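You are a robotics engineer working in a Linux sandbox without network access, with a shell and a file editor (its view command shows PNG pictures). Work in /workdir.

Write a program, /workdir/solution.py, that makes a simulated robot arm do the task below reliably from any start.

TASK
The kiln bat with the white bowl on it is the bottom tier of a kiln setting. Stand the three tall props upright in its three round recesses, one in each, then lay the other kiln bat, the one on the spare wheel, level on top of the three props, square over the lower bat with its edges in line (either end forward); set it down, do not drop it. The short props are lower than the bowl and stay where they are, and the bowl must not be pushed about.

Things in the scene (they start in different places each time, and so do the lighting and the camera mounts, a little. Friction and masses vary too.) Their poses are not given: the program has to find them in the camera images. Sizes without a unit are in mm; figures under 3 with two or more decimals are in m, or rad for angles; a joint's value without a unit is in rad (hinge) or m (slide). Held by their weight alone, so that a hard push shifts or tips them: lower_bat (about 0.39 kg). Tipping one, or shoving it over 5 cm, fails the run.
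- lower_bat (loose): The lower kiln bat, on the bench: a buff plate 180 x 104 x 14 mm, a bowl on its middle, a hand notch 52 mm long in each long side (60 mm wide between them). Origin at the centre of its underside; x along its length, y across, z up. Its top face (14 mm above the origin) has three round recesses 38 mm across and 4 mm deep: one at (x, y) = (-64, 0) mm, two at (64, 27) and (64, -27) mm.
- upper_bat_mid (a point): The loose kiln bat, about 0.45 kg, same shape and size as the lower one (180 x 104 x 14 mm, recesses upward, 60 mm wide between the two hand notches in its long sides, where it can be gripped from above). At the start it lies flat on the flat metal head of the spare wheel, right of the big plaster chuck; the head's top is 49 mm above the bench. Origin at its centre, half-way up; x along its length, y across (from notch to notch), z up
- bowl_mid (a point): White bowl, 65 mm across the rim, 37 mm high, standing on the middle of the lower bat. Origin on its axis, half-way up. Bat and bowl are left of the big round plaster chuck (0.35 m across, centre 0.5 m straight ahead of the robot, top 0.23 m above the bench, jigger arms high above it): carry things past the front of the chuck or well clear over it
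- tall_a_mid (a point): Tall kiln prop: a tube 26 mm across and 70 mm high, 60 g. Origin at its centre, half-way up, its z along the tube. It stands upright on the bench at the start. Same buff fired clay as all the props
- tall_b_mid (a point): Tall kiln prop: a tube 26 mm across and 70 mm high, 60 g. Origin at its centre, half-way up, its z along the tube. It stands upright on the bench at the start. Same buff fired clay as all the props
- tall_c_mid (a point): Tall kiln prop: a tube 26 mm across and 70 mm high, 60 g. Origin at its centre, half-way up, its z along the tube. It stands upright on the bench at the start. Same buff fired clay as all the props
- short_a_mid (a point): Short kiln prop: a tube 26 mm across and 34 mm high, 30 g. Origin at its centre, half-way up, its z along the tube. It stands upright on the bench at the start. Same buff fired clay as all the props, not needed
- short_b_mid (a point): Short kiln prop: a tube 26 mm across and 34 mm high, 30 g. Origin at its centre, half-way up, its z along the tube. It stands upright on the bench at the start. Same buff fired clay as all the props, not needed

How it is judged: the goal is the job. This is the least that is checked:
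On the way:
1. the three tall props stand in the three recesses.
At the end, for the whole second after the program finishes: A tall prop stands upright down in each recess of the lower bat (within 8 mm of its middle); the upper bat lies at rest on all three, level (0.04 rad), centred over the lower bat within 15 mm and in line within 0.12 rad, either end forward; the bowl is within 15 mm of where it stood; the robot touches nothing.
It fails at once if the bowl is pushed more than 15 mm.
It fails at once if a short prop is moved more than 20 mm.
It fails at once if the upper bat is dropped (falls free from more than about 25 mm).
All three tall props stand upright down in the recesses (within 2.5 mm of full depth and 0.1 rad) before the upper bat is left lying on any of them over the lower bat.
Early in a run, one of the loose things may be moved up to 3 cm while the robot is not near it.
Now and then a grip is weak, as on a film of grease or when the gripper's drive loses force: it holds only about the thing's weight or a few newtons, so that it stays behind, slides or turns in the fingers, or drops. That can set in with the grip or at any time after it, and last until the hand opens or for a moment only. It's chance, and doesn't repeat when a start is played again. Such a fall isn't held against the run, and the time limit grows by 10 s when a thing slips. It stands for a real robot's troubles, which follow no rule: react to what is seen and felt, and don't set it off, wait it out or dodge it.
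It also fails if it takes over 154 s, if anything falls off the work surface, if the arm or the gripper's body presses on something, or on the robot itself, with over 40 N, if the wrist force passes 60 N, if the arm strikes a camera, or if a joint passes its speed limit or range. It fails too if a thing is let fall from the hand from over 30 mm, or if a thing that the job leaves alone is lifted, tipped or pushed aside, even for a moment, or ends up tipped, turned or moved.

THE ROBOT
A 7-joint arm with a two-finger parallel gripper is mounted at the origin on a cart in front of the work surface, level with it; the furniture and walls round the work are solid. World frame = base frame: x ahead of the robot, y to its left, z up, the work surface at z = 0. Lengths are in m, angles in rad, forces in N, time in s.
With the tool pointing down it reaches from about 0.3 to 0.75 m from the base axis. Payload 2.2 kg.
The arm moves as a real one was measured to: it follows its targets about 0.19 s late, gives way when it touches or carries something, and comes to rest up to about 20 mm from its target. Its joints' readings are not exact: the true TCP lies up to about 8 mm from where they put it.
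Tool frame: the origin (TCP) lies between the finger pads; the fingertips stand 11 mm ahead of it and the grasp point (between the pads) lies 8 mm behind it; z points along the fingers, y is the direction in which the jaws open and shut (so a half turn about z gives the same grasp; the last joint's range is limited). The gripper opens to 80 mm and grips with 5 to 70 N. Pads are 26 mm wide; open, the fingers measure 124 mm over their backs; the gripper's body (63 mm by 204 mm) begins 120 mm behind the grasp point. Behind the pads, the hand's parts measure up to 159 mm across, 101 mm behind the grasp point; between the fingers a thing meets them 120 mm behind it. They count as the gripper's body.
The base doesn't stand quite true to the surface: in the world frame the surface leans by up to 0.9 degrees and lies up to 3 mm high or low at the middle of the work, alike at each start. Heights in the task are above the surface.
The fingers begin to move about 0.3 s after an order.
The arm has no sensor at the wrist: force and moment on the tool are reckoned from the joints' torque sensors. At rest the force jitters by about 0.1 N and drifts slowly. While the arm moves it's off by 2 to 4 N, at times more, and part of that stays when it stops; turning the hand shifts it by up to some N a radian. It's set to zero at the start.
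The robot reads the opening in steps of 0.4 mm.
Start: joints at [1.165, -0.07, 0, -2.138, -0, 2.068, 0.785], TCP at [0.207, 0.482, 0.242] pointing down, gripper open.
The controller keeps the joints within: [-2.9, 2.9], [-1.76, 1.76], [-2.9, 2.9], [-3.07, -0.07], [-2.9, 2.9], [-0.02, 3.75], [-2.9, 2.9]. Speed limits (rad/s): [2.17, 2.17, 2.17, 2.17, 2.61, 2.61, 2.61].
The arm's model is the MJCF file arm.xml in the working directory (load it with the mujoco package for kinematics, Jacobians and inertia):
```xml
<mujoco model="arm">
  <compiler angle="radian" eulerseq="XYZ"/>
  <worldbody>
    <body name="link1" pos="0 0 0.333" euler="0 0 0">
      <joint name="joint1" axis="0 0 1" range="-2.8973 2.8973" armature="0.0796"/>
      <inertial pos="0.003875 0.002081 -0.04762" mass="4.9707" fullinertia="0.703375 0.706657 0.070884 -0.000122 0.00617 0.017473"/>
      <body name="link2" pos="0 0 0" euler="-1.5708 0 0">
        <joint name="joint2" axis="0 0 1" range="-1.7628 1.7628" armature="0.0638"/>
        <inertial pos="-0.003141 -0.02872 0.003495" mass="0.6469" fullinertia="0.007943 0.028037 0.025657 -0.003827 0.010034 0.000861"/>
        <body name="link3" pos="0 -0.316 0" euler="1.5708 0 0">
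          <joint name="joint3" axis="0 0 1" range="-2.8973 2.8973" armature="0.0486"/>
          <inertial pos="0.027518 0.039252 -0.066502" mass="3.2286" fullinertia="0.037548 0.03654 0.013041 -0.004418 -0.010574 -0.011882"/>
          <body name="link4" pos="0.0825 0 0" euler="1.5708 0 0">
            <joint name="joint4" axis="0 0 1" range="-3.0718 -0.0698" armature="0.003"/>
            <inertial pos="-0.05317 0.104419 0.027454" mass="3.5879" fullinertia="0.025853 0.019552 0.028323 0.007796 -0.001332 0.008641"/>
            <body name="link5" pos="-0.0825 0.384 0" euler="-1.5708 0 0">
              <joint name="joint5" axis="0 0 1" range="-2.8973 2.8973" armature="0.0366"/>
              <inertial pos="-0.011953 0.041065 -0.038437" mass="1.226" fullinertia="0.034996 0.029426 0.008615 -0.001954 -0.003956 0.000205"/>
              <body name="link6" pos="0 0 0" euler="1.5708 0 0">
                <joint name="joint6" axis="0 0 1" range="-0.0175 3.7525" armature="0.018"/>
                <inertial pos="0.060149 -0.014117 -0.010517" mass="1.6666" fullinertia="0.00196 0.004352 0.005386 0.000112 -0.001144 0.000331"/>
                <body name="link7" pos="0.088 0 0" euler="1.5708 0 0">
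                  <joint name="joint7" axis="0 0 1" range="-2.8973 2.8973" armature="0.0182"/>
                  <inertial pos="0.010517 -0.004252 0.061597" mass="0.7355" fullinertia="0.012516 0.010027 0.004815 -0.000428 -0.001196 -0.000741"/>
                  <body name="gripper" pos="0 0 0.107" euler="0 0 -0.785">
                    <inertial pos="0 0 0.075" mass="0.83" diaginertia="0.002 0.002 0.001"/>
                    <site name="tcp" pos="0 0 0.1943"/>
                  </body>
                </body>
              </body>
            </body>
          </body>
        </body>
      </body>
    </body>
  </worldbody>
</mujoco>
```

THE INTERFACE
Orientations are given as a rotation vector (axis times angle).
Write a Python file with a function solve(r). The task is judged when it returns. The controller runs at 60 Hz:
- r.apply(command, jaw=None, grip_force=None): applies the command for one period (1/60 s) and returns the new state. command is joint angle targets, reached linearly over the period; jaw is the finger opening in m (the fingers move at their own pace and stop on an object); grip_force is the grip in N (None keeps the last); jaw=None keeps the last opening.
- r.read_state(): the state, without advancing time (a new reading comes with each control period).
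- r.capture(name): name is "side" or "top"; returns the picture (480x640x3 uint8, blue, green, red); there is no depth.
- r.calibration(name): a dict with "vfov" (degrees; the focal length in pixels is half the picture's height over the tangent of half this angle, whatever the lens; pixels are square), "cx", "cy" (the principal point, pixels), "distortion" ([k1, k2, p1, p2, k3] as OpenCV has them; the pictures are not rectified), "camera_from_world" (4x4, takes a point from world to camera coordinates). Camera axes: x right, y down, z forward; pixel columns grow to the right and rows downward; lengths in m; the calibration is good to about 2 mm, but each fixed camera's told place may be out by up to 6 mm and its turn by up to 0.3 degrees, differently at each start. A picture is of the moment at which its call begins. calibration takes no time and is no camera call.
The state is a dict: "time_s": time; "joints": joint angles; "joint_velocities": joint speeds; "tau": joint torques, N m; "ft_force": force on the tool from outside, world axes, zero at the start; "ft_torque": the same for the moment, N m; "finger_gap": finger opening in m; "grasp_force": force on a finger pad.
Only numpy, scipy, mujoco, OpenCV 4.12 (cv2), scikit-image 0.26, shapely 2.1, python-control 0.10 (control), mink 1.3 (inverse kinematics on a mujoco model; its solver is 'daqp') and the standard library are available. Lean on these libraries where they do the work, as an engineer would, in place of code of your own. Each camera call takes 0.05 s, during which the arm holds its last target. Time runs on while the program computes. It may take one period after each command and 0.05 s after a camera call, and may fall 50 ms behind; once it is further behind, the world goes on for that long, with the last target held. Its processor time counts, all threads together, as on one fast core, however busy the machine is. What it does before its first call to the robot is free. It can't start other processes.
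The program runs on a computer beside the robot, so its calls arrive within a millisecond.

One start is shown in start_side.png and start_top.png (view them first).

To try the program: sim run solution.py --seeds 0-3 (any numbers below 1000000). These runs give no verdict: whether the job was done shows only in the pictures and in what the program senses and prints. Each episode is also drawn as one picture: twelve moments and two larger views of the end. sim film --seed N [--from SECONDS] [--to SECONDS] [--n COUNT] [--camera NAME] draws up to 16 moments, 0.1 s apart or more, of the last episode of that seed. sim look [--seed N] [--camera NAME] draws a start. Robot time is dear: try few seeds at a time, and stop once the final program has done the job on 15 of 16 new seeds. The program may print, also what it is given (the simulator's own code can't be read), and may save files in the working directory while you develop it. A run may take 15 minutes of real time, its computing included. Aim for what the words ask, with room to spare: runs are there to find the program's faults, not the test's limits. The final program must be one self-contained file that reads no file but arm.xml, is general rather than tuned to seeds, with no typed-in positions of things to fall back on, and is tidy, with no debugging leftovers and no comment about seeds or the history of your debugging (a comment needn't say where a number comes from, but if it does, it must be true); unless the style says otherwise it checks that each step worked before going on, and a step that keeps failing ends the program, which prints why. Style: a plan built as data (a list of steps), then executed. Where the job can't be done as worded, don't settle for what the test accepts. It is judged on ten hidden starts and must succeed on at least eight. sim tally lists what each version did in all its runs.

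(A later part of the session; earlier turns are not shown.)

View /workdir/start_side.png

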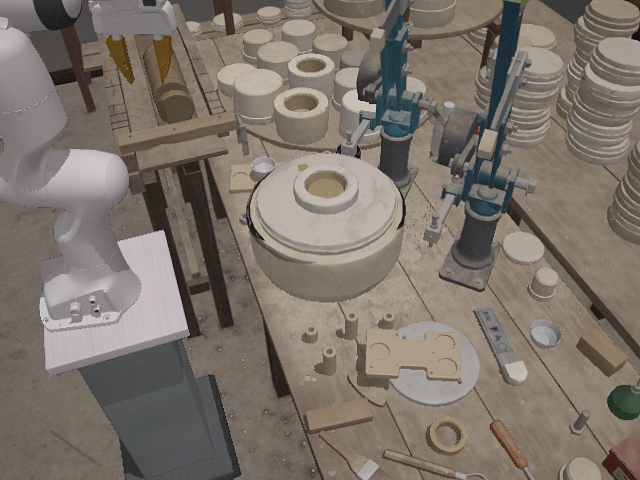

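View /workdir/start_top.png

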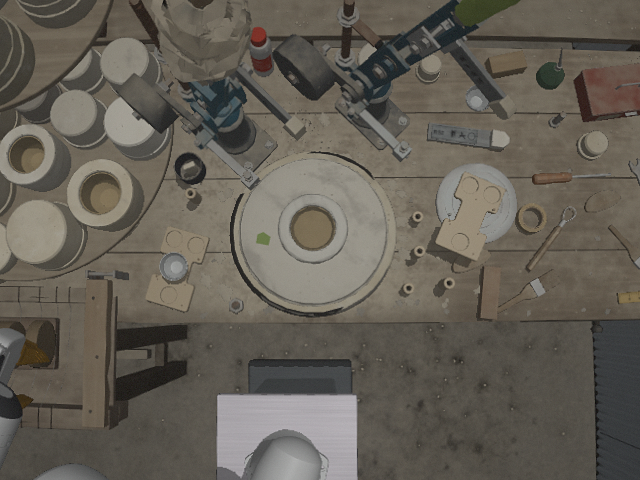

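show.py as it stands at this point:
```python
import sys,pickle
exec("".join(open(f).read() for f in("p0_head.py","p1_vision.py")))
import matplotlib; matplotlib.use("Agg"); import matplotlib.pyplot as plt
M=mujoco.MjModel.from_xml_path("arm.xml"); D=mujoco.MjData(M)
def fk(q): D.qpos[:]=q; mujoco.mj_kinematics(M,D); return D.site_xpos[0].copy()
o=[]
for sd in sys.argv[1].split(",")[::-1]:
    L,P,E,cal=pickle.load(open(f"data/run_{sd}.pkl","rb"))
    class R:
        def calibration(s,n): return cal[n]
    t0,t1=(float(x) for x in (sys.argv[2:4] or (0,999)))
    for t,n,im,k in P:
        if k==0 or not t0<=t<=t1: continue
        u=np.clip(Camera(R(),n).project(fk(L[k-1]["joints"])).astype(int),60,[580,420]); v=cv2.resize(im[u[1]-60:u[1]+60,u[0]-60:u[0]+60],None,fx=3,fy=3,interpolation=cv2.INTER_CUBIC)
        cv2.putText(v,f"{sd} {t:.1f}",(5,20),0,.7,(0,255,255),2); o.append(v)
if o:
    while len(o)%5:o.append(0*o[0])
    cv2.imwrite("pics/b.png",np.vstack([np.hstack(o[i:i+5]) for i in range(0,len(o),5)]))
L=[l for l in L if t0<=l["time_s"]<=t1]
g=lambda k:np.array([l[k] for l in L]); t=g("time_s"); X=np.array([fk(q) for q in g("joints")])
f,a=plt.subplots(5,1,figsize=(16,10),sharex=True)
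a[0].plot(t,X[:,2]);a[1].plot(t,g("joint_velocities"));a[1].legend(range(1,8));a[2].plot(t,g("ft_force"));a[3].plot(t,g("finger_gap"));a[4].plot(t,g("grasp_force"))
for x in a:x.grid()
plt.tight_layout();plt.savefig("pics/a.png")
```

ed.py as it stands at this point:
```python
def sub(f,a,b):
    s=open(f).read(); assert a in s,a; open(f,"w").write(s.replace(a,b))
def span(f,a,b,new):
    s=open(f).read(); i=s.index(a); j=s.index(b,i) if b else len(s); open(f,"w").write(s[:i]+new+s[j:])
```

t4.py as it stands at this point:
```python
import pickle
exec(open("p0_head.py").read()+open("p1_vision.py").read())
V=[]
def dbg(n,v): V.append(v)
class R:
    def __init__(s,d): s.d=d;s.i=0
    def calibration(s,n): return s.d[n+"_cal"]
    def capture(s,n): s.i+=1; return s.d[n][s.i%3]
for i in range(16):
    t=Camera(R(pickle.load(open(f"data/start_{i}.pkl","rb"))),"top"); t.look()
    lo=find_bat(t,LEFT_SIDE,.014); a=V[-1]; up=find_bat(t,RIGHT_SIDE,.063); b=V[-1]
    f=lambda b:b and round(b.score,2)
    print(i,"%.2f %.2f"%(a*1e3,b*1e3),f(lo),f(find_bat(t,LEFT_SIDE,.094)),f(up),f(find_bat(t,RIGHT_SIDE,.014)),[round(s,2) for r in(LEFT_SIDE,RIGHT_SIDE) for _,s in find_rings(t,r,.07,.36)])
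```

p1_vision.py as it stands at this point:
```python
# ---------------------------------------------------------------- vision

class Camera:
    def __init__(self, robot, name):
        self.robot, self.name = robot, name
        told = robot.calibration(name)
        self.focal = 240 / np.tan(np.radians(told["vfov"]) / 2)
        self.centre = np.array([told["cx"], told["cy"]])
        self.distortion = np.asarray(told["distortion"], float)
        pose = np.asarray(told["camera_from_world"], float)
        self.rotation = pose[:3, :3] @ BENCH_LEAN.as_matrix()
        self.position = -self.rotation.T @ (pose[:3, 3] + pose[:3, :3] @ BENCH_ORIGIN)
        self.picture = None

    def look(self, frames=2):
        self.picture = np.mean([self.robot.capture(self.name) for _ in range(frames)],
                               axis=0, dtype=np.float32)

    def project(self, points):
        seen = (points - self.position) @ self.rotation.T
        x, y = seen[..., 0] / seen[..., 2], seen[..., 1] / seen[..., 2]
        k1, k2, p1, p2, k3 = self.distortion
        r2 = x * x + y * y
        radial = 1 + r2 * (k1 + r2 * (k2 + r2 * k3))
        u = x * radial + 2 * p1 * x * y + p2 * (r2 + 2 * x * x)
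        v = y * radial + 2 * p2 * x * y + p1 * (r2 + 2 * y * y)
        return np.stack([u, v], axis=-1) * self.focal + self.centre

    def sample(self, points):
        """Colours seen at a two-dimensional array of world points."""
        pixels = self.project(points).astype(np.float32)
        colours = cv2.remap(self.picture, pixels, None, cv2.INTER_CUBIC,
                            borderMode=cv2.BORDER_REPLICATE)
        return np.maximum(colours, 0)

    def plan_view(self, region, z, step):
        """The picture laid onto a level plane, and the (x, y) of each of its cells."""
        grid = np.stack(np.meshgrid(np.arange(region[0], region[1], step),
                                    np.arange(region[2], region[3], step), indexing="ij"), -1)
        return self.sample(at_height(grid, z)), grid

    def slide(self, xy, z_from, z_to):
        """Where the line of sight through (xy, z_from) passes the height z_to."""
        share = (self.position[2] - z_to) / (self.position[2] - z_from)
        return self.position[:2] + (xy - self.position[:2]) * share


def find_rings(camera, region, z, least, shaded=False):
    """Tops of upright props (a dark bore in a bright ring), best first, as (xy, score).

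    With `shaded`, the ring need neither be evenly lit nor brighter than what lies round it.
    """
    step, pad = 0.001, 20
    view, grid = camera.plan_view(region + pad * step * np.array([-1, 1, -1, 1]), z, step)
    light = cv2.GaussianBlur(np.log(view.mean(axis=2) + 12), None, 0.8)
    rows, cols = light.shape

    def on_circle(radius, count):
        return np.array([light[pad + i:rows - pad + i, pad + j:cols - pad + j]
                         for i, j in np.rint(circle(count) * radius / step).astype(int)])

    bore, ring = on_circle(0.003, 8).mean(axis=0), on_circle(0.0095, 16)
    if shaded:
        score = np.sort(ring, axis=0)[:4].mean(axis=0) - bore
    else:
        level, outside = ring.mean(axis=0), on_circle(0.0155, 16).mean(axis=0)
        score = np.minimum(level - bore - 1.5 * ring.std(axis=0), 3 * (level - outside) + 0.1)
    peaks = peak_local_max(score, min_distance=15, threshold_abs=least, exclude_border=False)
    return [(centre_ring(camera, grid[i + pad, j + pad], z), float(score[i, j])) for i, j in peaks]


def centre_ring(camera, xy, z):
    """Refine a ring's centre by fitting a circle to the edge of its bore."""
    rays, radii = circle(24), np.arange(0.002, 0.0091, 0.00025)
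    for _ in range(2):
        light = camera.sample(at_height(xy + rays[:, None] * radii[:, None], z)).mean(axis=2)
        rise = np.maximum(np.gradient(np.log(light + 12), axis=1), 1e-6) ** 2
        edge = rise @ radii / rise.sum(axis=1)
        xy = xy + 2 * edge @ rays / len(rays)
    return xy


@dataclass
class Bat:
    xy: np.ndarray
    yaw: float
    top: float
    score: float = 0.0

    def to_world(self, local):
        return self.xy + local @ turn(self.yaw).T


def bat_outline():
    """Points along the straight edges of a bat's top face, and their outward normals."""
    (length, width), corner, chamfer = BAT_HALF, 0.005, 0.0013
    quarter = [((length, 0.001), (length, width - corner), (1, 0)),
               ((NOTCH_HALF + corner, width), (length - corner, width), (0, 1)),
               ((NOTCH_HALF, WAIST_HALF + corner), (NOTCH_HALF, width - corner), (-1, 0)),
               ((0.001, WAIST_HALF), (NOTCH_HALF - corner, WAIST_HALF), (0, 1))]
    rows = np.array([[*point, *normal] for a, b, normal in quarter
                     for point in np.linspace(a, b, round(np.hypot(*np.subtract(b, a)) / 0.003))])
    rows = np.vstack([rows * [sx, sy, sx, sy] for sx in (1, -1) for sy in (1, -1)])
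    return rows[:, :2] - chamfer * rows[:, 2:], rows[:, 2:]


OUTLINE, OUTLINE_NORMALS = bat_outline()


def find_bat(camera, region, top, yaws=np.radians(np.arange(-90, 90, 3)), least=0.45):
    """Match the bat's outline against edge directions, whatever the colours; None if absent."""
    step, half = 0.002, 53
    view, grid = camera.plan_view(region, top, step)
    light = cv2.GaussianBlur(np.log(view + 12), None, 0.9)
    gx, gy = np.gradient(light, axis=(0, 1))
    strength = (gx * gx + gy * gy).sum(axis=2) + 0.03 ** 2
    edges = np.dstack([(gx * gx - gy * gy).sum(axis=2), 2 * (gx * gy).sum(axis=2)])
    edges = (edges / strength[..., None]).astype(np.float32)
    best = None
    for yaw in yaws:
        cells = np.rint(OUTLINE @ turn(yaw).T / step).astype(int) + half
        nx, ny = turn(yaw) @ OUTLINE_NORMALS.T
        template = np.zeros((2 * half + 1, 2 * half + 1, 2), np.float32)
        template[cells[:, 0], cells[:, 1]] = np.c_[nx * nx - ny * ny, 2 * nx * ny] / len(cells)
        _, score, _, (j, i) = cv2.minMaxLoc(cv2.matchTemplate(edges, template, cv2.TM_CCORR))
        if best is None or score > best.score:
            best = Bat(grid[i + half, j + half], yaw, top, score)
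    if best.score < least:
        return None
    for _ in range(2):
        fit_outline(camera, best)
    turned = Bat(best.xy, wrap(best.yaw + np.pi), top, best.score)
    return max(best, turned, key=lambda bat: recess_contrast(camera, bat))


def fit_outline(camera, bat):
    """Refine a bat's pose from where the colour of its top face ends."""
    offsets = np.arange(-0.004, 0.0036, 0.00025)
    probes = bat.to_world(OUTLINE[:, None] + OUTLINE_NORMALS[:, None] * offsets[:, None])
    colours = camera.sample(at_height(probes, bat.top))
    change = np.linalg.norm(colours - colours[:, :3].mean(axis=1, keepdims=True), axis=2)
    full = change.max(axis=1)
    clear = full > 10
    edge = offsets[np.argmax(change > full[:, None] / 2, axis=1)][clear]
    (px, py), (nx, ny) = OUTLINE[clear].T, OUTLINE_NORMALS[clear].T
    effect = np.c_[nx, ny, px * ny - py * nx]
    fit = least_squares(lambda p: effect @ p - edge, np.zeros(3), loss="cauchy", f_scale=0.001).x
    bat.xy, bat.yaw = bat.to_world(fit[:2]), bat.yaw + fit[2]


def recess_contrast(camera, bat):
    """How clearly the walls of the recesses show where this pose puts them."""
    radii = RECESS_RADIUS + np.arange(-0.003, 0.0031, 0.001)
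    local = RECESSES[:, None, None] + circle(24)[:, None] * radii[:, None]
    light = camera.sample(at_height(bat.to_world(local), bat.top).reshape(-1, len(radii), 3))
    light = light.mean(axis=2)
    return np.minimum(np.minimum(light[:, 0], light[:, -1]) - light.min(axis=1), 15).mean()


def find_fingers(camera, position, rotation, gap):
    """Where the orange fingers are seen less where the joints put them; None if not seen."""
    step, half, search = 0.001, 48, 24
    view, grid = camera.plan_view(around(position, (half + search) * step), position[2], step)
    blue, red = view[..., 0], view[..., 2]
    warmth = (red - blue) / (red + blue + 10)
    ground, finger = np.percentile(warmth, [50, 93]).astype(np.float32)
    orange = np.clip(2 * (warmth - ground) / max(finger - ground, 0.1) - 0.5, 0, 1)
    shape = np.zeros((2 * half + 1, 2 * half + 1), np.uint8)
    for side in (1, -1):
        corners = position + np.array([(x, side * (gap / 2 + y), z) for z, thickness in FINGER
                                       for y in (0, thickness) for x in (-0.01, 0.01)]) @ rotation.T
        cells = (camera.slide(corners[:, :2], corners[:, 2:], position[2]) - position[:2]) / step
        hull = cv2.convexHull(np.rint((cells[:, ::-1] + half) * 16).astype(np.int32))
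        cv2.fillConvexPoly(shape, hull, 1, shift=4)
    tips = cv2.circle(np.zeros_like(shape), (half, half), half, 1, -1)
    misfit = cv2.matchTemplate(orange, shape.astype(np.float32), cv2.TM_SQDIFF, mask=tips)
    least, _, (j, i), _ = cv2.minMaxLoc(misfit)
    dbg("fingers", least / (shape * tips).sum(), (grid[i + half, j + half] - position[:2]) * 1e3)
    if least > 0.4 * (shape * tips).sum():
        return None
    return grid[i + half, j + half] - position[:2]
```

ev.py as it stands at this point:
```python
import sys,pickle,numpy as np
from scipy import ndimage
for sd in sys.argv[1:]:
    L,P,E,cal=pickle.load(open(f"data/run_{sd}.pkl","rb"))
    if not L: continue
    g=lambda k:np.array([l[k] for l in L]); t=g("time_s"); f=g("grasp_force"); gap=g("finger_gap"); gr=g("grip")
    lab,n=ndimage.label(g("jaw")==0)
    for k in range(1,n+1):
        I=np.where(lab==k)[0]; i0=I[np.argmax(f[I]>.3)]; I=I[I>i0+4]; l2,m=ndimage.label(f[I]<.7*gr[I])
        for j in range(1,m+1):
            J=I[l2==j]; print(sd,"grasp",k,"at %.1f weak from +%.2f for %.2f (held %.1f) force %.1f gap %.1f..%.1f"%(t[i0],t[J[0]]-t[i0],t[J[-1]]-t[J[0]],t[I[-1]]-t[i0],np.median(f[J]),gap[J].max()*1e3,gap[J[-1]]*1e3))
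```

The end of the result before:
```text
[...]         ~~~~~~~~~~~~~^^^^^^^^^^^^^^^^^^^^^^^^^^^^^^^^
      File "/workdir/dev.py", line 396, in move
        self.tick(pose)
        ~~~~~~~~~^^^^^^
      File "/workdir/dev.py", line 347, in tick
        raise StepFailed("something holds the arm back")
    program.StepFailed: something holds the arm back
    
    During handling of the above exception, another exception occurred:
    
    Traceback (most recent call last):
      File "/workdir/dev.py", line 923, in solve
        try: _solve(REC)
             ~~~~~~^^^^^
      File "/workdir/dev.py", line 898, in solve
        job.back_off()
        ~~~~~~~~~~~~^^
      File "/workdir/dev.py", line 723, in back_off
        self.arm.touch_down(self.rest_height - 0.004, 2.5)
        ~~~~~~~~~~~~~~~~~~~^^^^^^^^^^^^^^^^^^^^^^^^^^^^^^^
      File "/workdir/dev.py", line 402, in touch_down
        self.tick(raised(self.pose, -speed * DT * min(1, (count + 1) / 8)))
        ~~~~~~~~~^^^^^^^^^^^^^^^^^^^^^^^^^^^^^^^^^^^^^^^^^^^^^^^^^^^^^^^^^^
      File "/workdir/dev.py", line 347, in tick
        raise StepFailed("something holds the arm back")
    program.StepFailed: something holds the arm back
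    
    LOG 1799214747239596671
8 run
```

```bash
cd /workdir; python ev.py 0 1 2 3 4 5 6 7; python show.py 7 54 59; sim film --seed 7 --from 55.8 --to 58.2 --n 12 --camera side; python - <<'E'
import pickle,numpy as np
np.set_printoptions(precision=3,suppress=True,linewidth=200)
L=pickle.load(open("data/run_7.pkl","rb"))[0]
for l in L[-32:]: print("%.3f"%l["time_s"],l["cmd"]-l["joints"],l["joint_velocities"],l["ft_force"],l["finger_gap"])
E
```

View /workdir/pics/a.png

```text
3 grasp 2 at 21.0 weak from +0.20 for 0.22 (held 8.0) force 5.0 gap 24.4..24.4
picture: /workdir/pics/part_0_7.png
56.475 [-0.019 -0.115  0.018  0.001 -0.016 -0.116 -0.003] [-0.003 -0.201  0.     0.054  0.001 -0.274 -0.002] [-2.431 -3.483 -8.58 ] 0.057527999999999996
56.492 [-0.019 -0.12   0.018 -0.004 -0.016 -0.117 -0.004] [-0.006 -0.229 -0.     0.063  0.001 -0.304 -0.001] [-1.838 -4.606 -8.858] 0.057527999999999996
56.508 [-0.02  -0.126  0.018 -0.012 -0.016 -0.116 -0.007] [-0.005 -0.255  0.001  0.071  0.001 -0.336  0.001] [-1.36  -4.561 -8.966] 0.057527999999999996
56.525 [-0.02  -0.136  0.018 -0.029 -0.016 -0.11  -0.011] [-0.004 -0.281 -0.     0.078 -0.001 -0.366 -0.002] [-1.11  -4.359 -8.708] 0.057527999999999996
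56.542 [-0.021 -0.156  0.018 -0.068 -0.015 -0.095 -0.017] [-0.006 -0.306  0.     0.077 -0.001 -0.387 -0.002] [-2.184 -3.587 -7.885] 0.057527999999999996
56.558 [-0.022 -0.163  0.018 -0.085 -0.015 -0.087 -0.02 ] [-0.007 -0.335 -0.001  0.075  0.001 -0.408  0.   ] [-1.462 -4.308 -6.98 ] 0.057527999999999996
56.575 [-0.022 -0.171  0.018 -0.105 -0.015 -0.077 -0.021] [-0.008 -0.363  0.     0.059 -0.    -0.419  0.   ] [-1.403 -3.808 -6.848] 0.057527999999999996
56.592 [-0.023 -0.181  0.018 -0.126 -0.016 -0.066 -0.022] [-0.011 -0.394 -0.     0.036 -0.    -0.416  0.   ] [-0.359 -4.217 -7.123] 0.057527999999999996
56.608 [-0.024 -0.193  0.018 -0.148 -0.016 -0.055 -0.023] [-0.012 -0.431  0.001 -0.005  0.001 -0.4   -0.   ] [-0.196 -3.49  -6.763] 0.057527999999999996
56.625 [-0.025 -0.207  0.018 -0.171 -0.015 -0.045 -0.024] [-0.013 -0.456  0.001 -0.038  0.    -0.392 -0.003] [-0.018 -4.058 -6.028] 0.057527999999999996
56.642 [-0.025 -0.223  0.019 -0.197 -0.015 -0.034 -0.025] [-0.016 -0.492  0.001 -0.096  0.001 -0.363 -0.001] [-0.082 -4.203 -5.13 ] 0.057527999999999996
56.658 [-0.026 -0.241  0.019 -0.224 -0.015 -0.024 -0.026] [-0.017 -0.526  0.    -0.168  0.001 -0.322 -0.001] [ 0.367 -4.515 -3.464] 0.057527999999999996
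56.675 [-0.028 -0.261  0.019 -0.253 -0.015 -0.014 -0.028] [-0.02  -0.563 -0.    -0.252  0.    -0.271 -0.008] [ 0.841 -5.595 -3.584] 0.057527999999999996
56.692 [-0.029 -0.281  0.019 -0.282 -0.015 -0.001 -0.03 ] [-0.024 -0.605  0.    -0.341 -0.001 -0.216 -0.014] [ 0.943 -4.556 -3.958] 0.057527999999999996
56.708 [-0.03  -0.302  0.019 -0.317 -0.014  0.03  -0.031] [-0.028 -0.65   0.002 -0.436  0.    -0.162 -0.02 ] [ 2.054 -5.916 -4.322] 0.057527999999999996
56.725 [-0.031 -0.32   0.019 -0.347 -0.014  0.048 -0.033] [-0.03  -0.702 -0.    -0.533  0.002 -0.11  -0.026] [ 1.876 -5.599 -4.417] 0.057527999999999996
56.742 [-0.032 -0.336  0.019 -0.372 -0.014  0.056 -0.034] [-0.035 -0.758  0.001 -0.633  0.002 -0.06  -0.032] [ 1.299 -5.411 -5.43 ] 0.057527999999999996
56.758 [-0.033 -0.349  0.019 -0.393 -0.014  0.063 -0.036] [-0.04  -0.819  0.003 -0.742 -0.001 -0.011 -0.043] [ 1.863 -4.531 -5.581] 0.057527999999999996
56.775 [-0.034 -0.359  0.019 -0.411 -0.014  0.068 -0.037] [-0.046 -0.883  0.    -0.841 -0.002  0.    -0.051] [ 2.284 -6.818 -5.198] 0.057527999999999996
56.792 [-0.035 -0.367  0.019 -0.421 -0.014  0.071 -0.038] [-0.053 -0.952 -0.001 -0.939 -0.     0.017 -0.057] [ 0.975 -6.826 -5.024] 0.057527999999999996
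56.808 [-0.036 -0.373  0.019 -0.427 -0.013  0.071 -0.039] [-0.059 -1.019 -0.001 -1.013 -0.003  0.071 -0.071] [ 1.074 -4.734 -7.776] 0.057527999999999996
56.825 [-0.037 -0.377  0.019 -0.43  -0.013  0.069 -0.04 ] [-0.063 -1.077  0.    -1.057  0.001  0.129 -0.078] [-0.845 -4.411 -8.274] 0.057527999999999996
56.842 [-0.037 -0.378  0.019 -0.43  -0.012  0.066 -0.041] [-0.072 -1.131 -0.001 -1.086 -0.001  0.173 -0.086] [-0.273 -3.767 -8.623] 0.057527999999999996
56.858 [-0.038 -0.378  0.019 -0.429 -0.012  0.061 -0.041] [-0.078 -1.178 -0.    -1.11  -0.001  0.195 -0.091] [-0.015 -3.698 -7.527] 0.057527999999999996
56.875 [-0.038 -0.375  0.019 -0.425 -0.012  0.055 -0.042] [-0.082 -1.218  0.001 -1.125 -0.002  0.189 -0.098] [ 0.49  -3.959 -6.971] 0.057527999999999996
56.892 [-0.039 -0.371  0.02  -0.421 -0.012  0.048 -0.042] [-0.087 -1.251 -0.002 -1.135  0.001  0.168 -0.103] [ 1.111 -4.768 -5.374] 0.057527999999999996
56.908 [-0.039 -0.366  0.019 -0.411 -0.012  0.025 -0.042] [-0.092 -1.281 -0.    -1.144 -0.002  0.132 -0.108] [ 0.794 -4.997 -5.179] 0.057527999999999996
56.925 [-0.039 -0.36   0.019 -0.401 -0.012  0.002 -0.042] [-0.097 -1.307 -0.    -1.15  -0.001  0.094 -0.112] [ 2.346 -5.459 -5.296] 0.057527999999999996
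56.942 [-0.04  -0.355  0.02  -0.396 -0.013 -0.004 -0.042] [-0.102 -1.331  0.001 -1.155  0.     0.05  -0.116] [ 1.66  -5.195 -3.459] 0.057527999999999996
56.958 [-0.013  0.011  0.006  0.038  0.032 -0.031 -0.029] [-0.105 -1.351 -0.001 -1.162 -0.     0.002 -0.119] [ 1.618 -5.621 -3.363] 0.057527999999999996
56.975 [-0.013  0.058  0.007  0.084  0.038 -0.036 -0.037] [-0.108 -1.372 -0.    -1.188  0.004  0.009 -0.119] [ 1.159 -4.539 -3.939] 0.057527999999999996
56.992 [-0.011  0.093  0.007  0.113  0.039 -0.032 -0.035] [-0.108 -1.385 -0.001 -1.217 -0.004 -0.002 -0.122] [ 1.811 -5.926 -3.044] 0.057527999999999996
```

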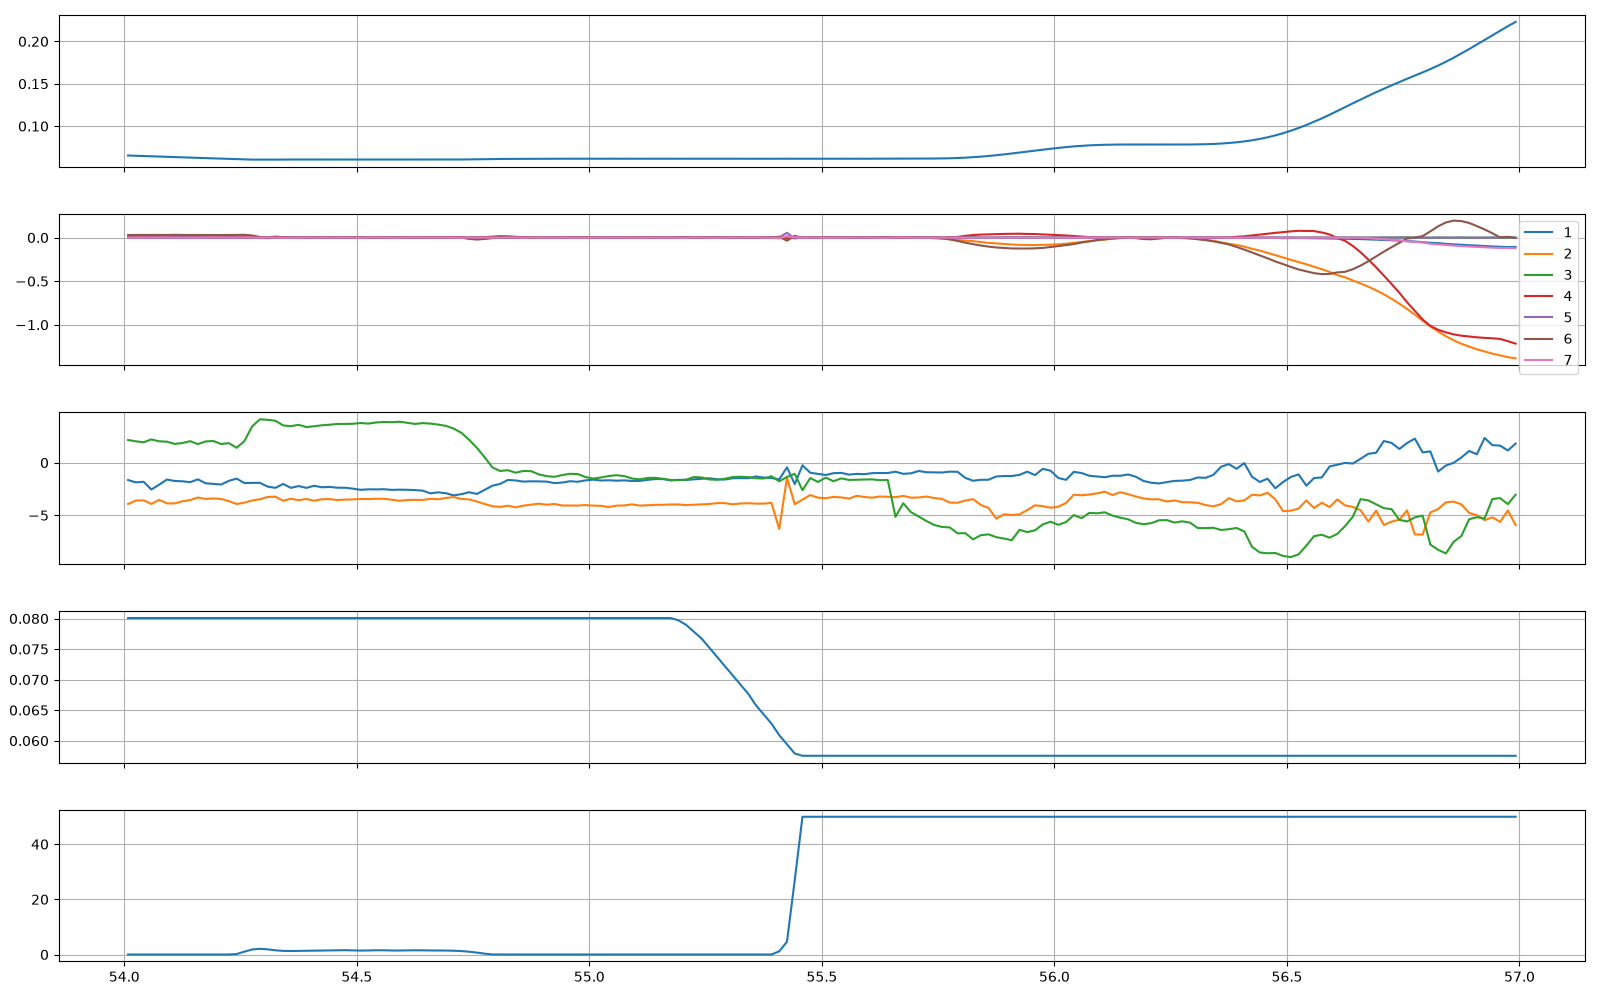

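```bash
cd /workdir; python - <<'E'
from ed import *
span("p1_vision.py","def find_bat(","    step, half = 0.002",'''def find_bat(camera, region, top, yaws=ANY_YAW, least=0.45, part=WHOLE):
    """Match the bat's outline against edge directions, whatever the colours; None if absent."""
''')
sub("p1_vision.py","OUTLINE, OUTLINE_NORMALS = bat_outline()\n","""OUTLINE, OUTLINE_NORMALS = bat_outline()
WHOLE, FAR_END = slice(None), OUTLINE[:, 0] > NOTCH_HALF
ANY_YAW = np.radians(np.arange(-90, 90, 3))
""")
sub("p1_vision.py","np.rint(OUTLINE @","np.rint(OUTLINE[part] @")
sub("p1_vision.py","@ OUTLINE_NORMALS.T","@ OUTLINE_NORMALS[part].T")
sub("p1_vision.py","fit_outline(camera, best)","fit_outline(camera, best, OUTLINE[part], OUTLINE_NORMALS[part])")
sub("p1_vision.py","def fit_outline(camera, bat)","def fit_outline(camera, bat, points, normals)")
sub("p1_vision.py","OUTLINE[:, None] + OUTLINE_NORMALS[:, None]","points[:, None] + normals[:, None]")
sub("p1_vision.py","OUTLINE[clear].T, OUTLINE_NORMALS[clear].T","points[clear].T, normals[clear].T")
sub("p1_vision.py","@dataclass\nclass Bat",'''def find_foot(camera, xy, z):
    """Centre of a standing prop's foot, from where its dark flank ends, and how clear that is."""
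    facing = np.arctan2(*(camera.position[:2] - xy)[::-1]) + np.linspace(-1.4, 1.4, 15)
    rays = np.c_[np.cos(facing), np.sin(facing)]
    centres = xy + np.mgrid[-14:15, -14:15].reshape(2, -1).T * 0.001
    inside, outside = (
        np.log(camera.sample(at_height(centres[:, None] + rays * radius, z)).mean(axis=2) + 12)
        for radius in (PROP_RADIUS - 0.0018, PROP_RADIUS + 0.0018))
    score = np.tanh((outside - inside) / 0.15).mean(axis=1)
    weights = np.exp((score - score.max()) / 0.02)
    return weights @ centres / weights.sum(), score.max()


@dataclass
class Bat''')
E
cat > t5.py <<'E'
import pickle,sys
exec("".join(open(f).read() for f in("p0_head.py","p1_vision.py","p2_arm.py","p3_room.py")))
np.set_printoptions(precision=1,suppress=True,linewidth=200,legacy="1.25")
o=[]
S={"link5":[(0,.03,0,.06),(0,.082,0,.055),(0,0,-.22,.06),(0,.085,-.11,.04)],"link6":[(0,0,0,.055),(.08,.03,0,.055)]}
for sd in sys.argv[1:]:
    L,P,E,cal=pickle.load(open(f"data/run_{sd}.pkl","rb"))
    class R:
        def calibration(s,n): return cal[n]
        def read_state(s): return L[0]
    c=Camera(R(),"top"); a=Arm(R()); m=np.ones(len(FURNITURE))
    for l in L[::3]:
        a.state=l; p,Rm=a.tcp(); sp=hand_spheres(l["finger_gap"]); sp[:,:3]=p+sp[:,:3]@Rm.T
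        sp=np.vstack([sp]+[np.r_[a.actual.data.body(b).xpos+a.actual.data.body(b).xmat.reshape(3,3)@s[:3],s[3]] for b in S for s in S[b]])
        m=np.minimum(m,[(f(sp[:,:3])-sp[:,3]).min() for f in FURNITURE])
    print(sd,"room",(m*1e3).astype(int),"open-finger force %.1f"%max(l["grasp_force"] for l in L if l["jaw"]==.046))
    for t,n,im,k in P:
        if n!="top":continue
        c.picture=im.astype(np.float32)
        if k==0: lo=find_bat(c,LEFT_SIDE,.014); continue
        a.state=L[k-1]; p,Rm=a.tcp(); g=a.state["finger_gap"]
        if g>.075 and p[1]<0:
            out=[]
            for r in lo.to_world(RECESSES):
                x=find_rings(c,around(r,.017),.08,.3,True)[0][0]; f,s=find_foot(c,x,.012); out.append(((f-x)*1e3,round(float(s),2)))
            print("   feet",out); o.append(c.plan_view(around(lo.xy+[.01,.01],.115),.012,.0005)[0][:450,:450].astype(np.uint8))
        if .05<g<.06:
            b=find_bat(c,around(lo.xy,.122),p[2]+.001,[lo.yaw],.3,FAR_END); print("   held",b and((b.xy-lo.xy)*1e3,wrap(b.yaw-lo.yaw,np.pi),b.score))
cv2.imwrite("pics/a.png",np.vstack([np.hstack(o[i:i+4]) for i in(0,4)]))
E
python t5.py 0 1 2 3 4 5 6 11 7 8 9
```

View /workdir/pics/a.png

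```text
0 room [28 40 63 71 51 41 19 33 74 59 26 62] open-finger force 0.0
   feet [(array([  0.3, -12.5]), 1.0), (array([ -0. , -12.3]), 1.0), (array([  0.2, -11.7]), 1.0)]
1 room [ 2 22 62  5 76 43 28 53 -2  9 16 56] open-finger force 0.0
   feet [(array([-0.4,  0.8]), 1.0), (array([-1.2,  0.7]), 0.99), (array([-1.2,  0.6]), 1.0)]
2 room [18 41 61 92 54 41 25 57 92 52 36 59] open-finger force 0.0
   feet [(array([-0.4,  0.5]), 0.99), (array([0.1, 0.7]), 0.99), (array([-0. ,  0.4]), 0.99)]
3 room [16 35 57 28 73 47 25 45  8 44 36 53] open-finger force 0.0
   feet [(array([ 1.8, -1.2]), 1.0), (array([ 1.5, -1.2]), 1.0), (array([ 2., -1.]), 1.0)]
4 room [  4  25  60   4  63  41  17  31   2  42  26 100] open-finger force 0.0
   feet [(array([-1.1,  0.1]), 1.0), (array([-0.7,  1. ]), 1.0), (array([-1.1,  0.5]), 1.0)]
5 room [ 43  66  59 115  63  41  26  45  84  14  31  79] open-finger force 0.1
   feet [(array([0.1, 1.1]), 1.0), (array([-0.1,  0.9]), 1.0), (array([0. , 1.1]), 1.0)]
6 room [ 37  51  57 119  77  41  24  61  89  18  39 100] open-finger force 0.0
   feet [(array([-0.1,  0.8]), 1.0), (array([-0.2,  0.2]), 1.0), (array([-0.2,  0.5]), 1.0)]
11 room [ -4  11  54  -7  59  31   7  27 -13  47  11 103] open-finger force 0.9
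   feet [(array([-0.4,  0.9]), 0.99), (array([-0.7,  0.7]), 0.99), (array([-0.5,  0.8]), 0.99)]
   held (array([4.2, 0. ]), -0.004900955823516462, 0.8115974068641663)
7 room [  6  25  60  17  52  41  -4  49   1  14  25 118] open-finger force 0.0
   feet [(array([0.1, 1.2]), 1.0), (array([0.3, 0.8]), 1.0), (array([0.5, 0.9]), 1.0)]
8 room [-4 16 61 -7 59 36 21 50 -4  7 15 81] open-finger force 0.0
   feet [(array([-0.4,  0.3]), 1.0), (array([ 0.1, -1.2]), 1.0), (array([ 0.6, -0.6]), 1.0)]
   held (array([5.6, 9.3]), -0.005909005921354016, 0.4193609952926636)
9 room [ 7 29 61 12 75 35 24 35  3 16 45 73] open-finger force 0.0
   feet [(array([-0. ,  0.4]), 1.0), (array([-0.1,  0.6]), 1.0), (array([-0.6,  1.1]), 1.0)]
   held (array([10.6,  7.7]), -0.0257123957477563, 0.4236797094345093)
```

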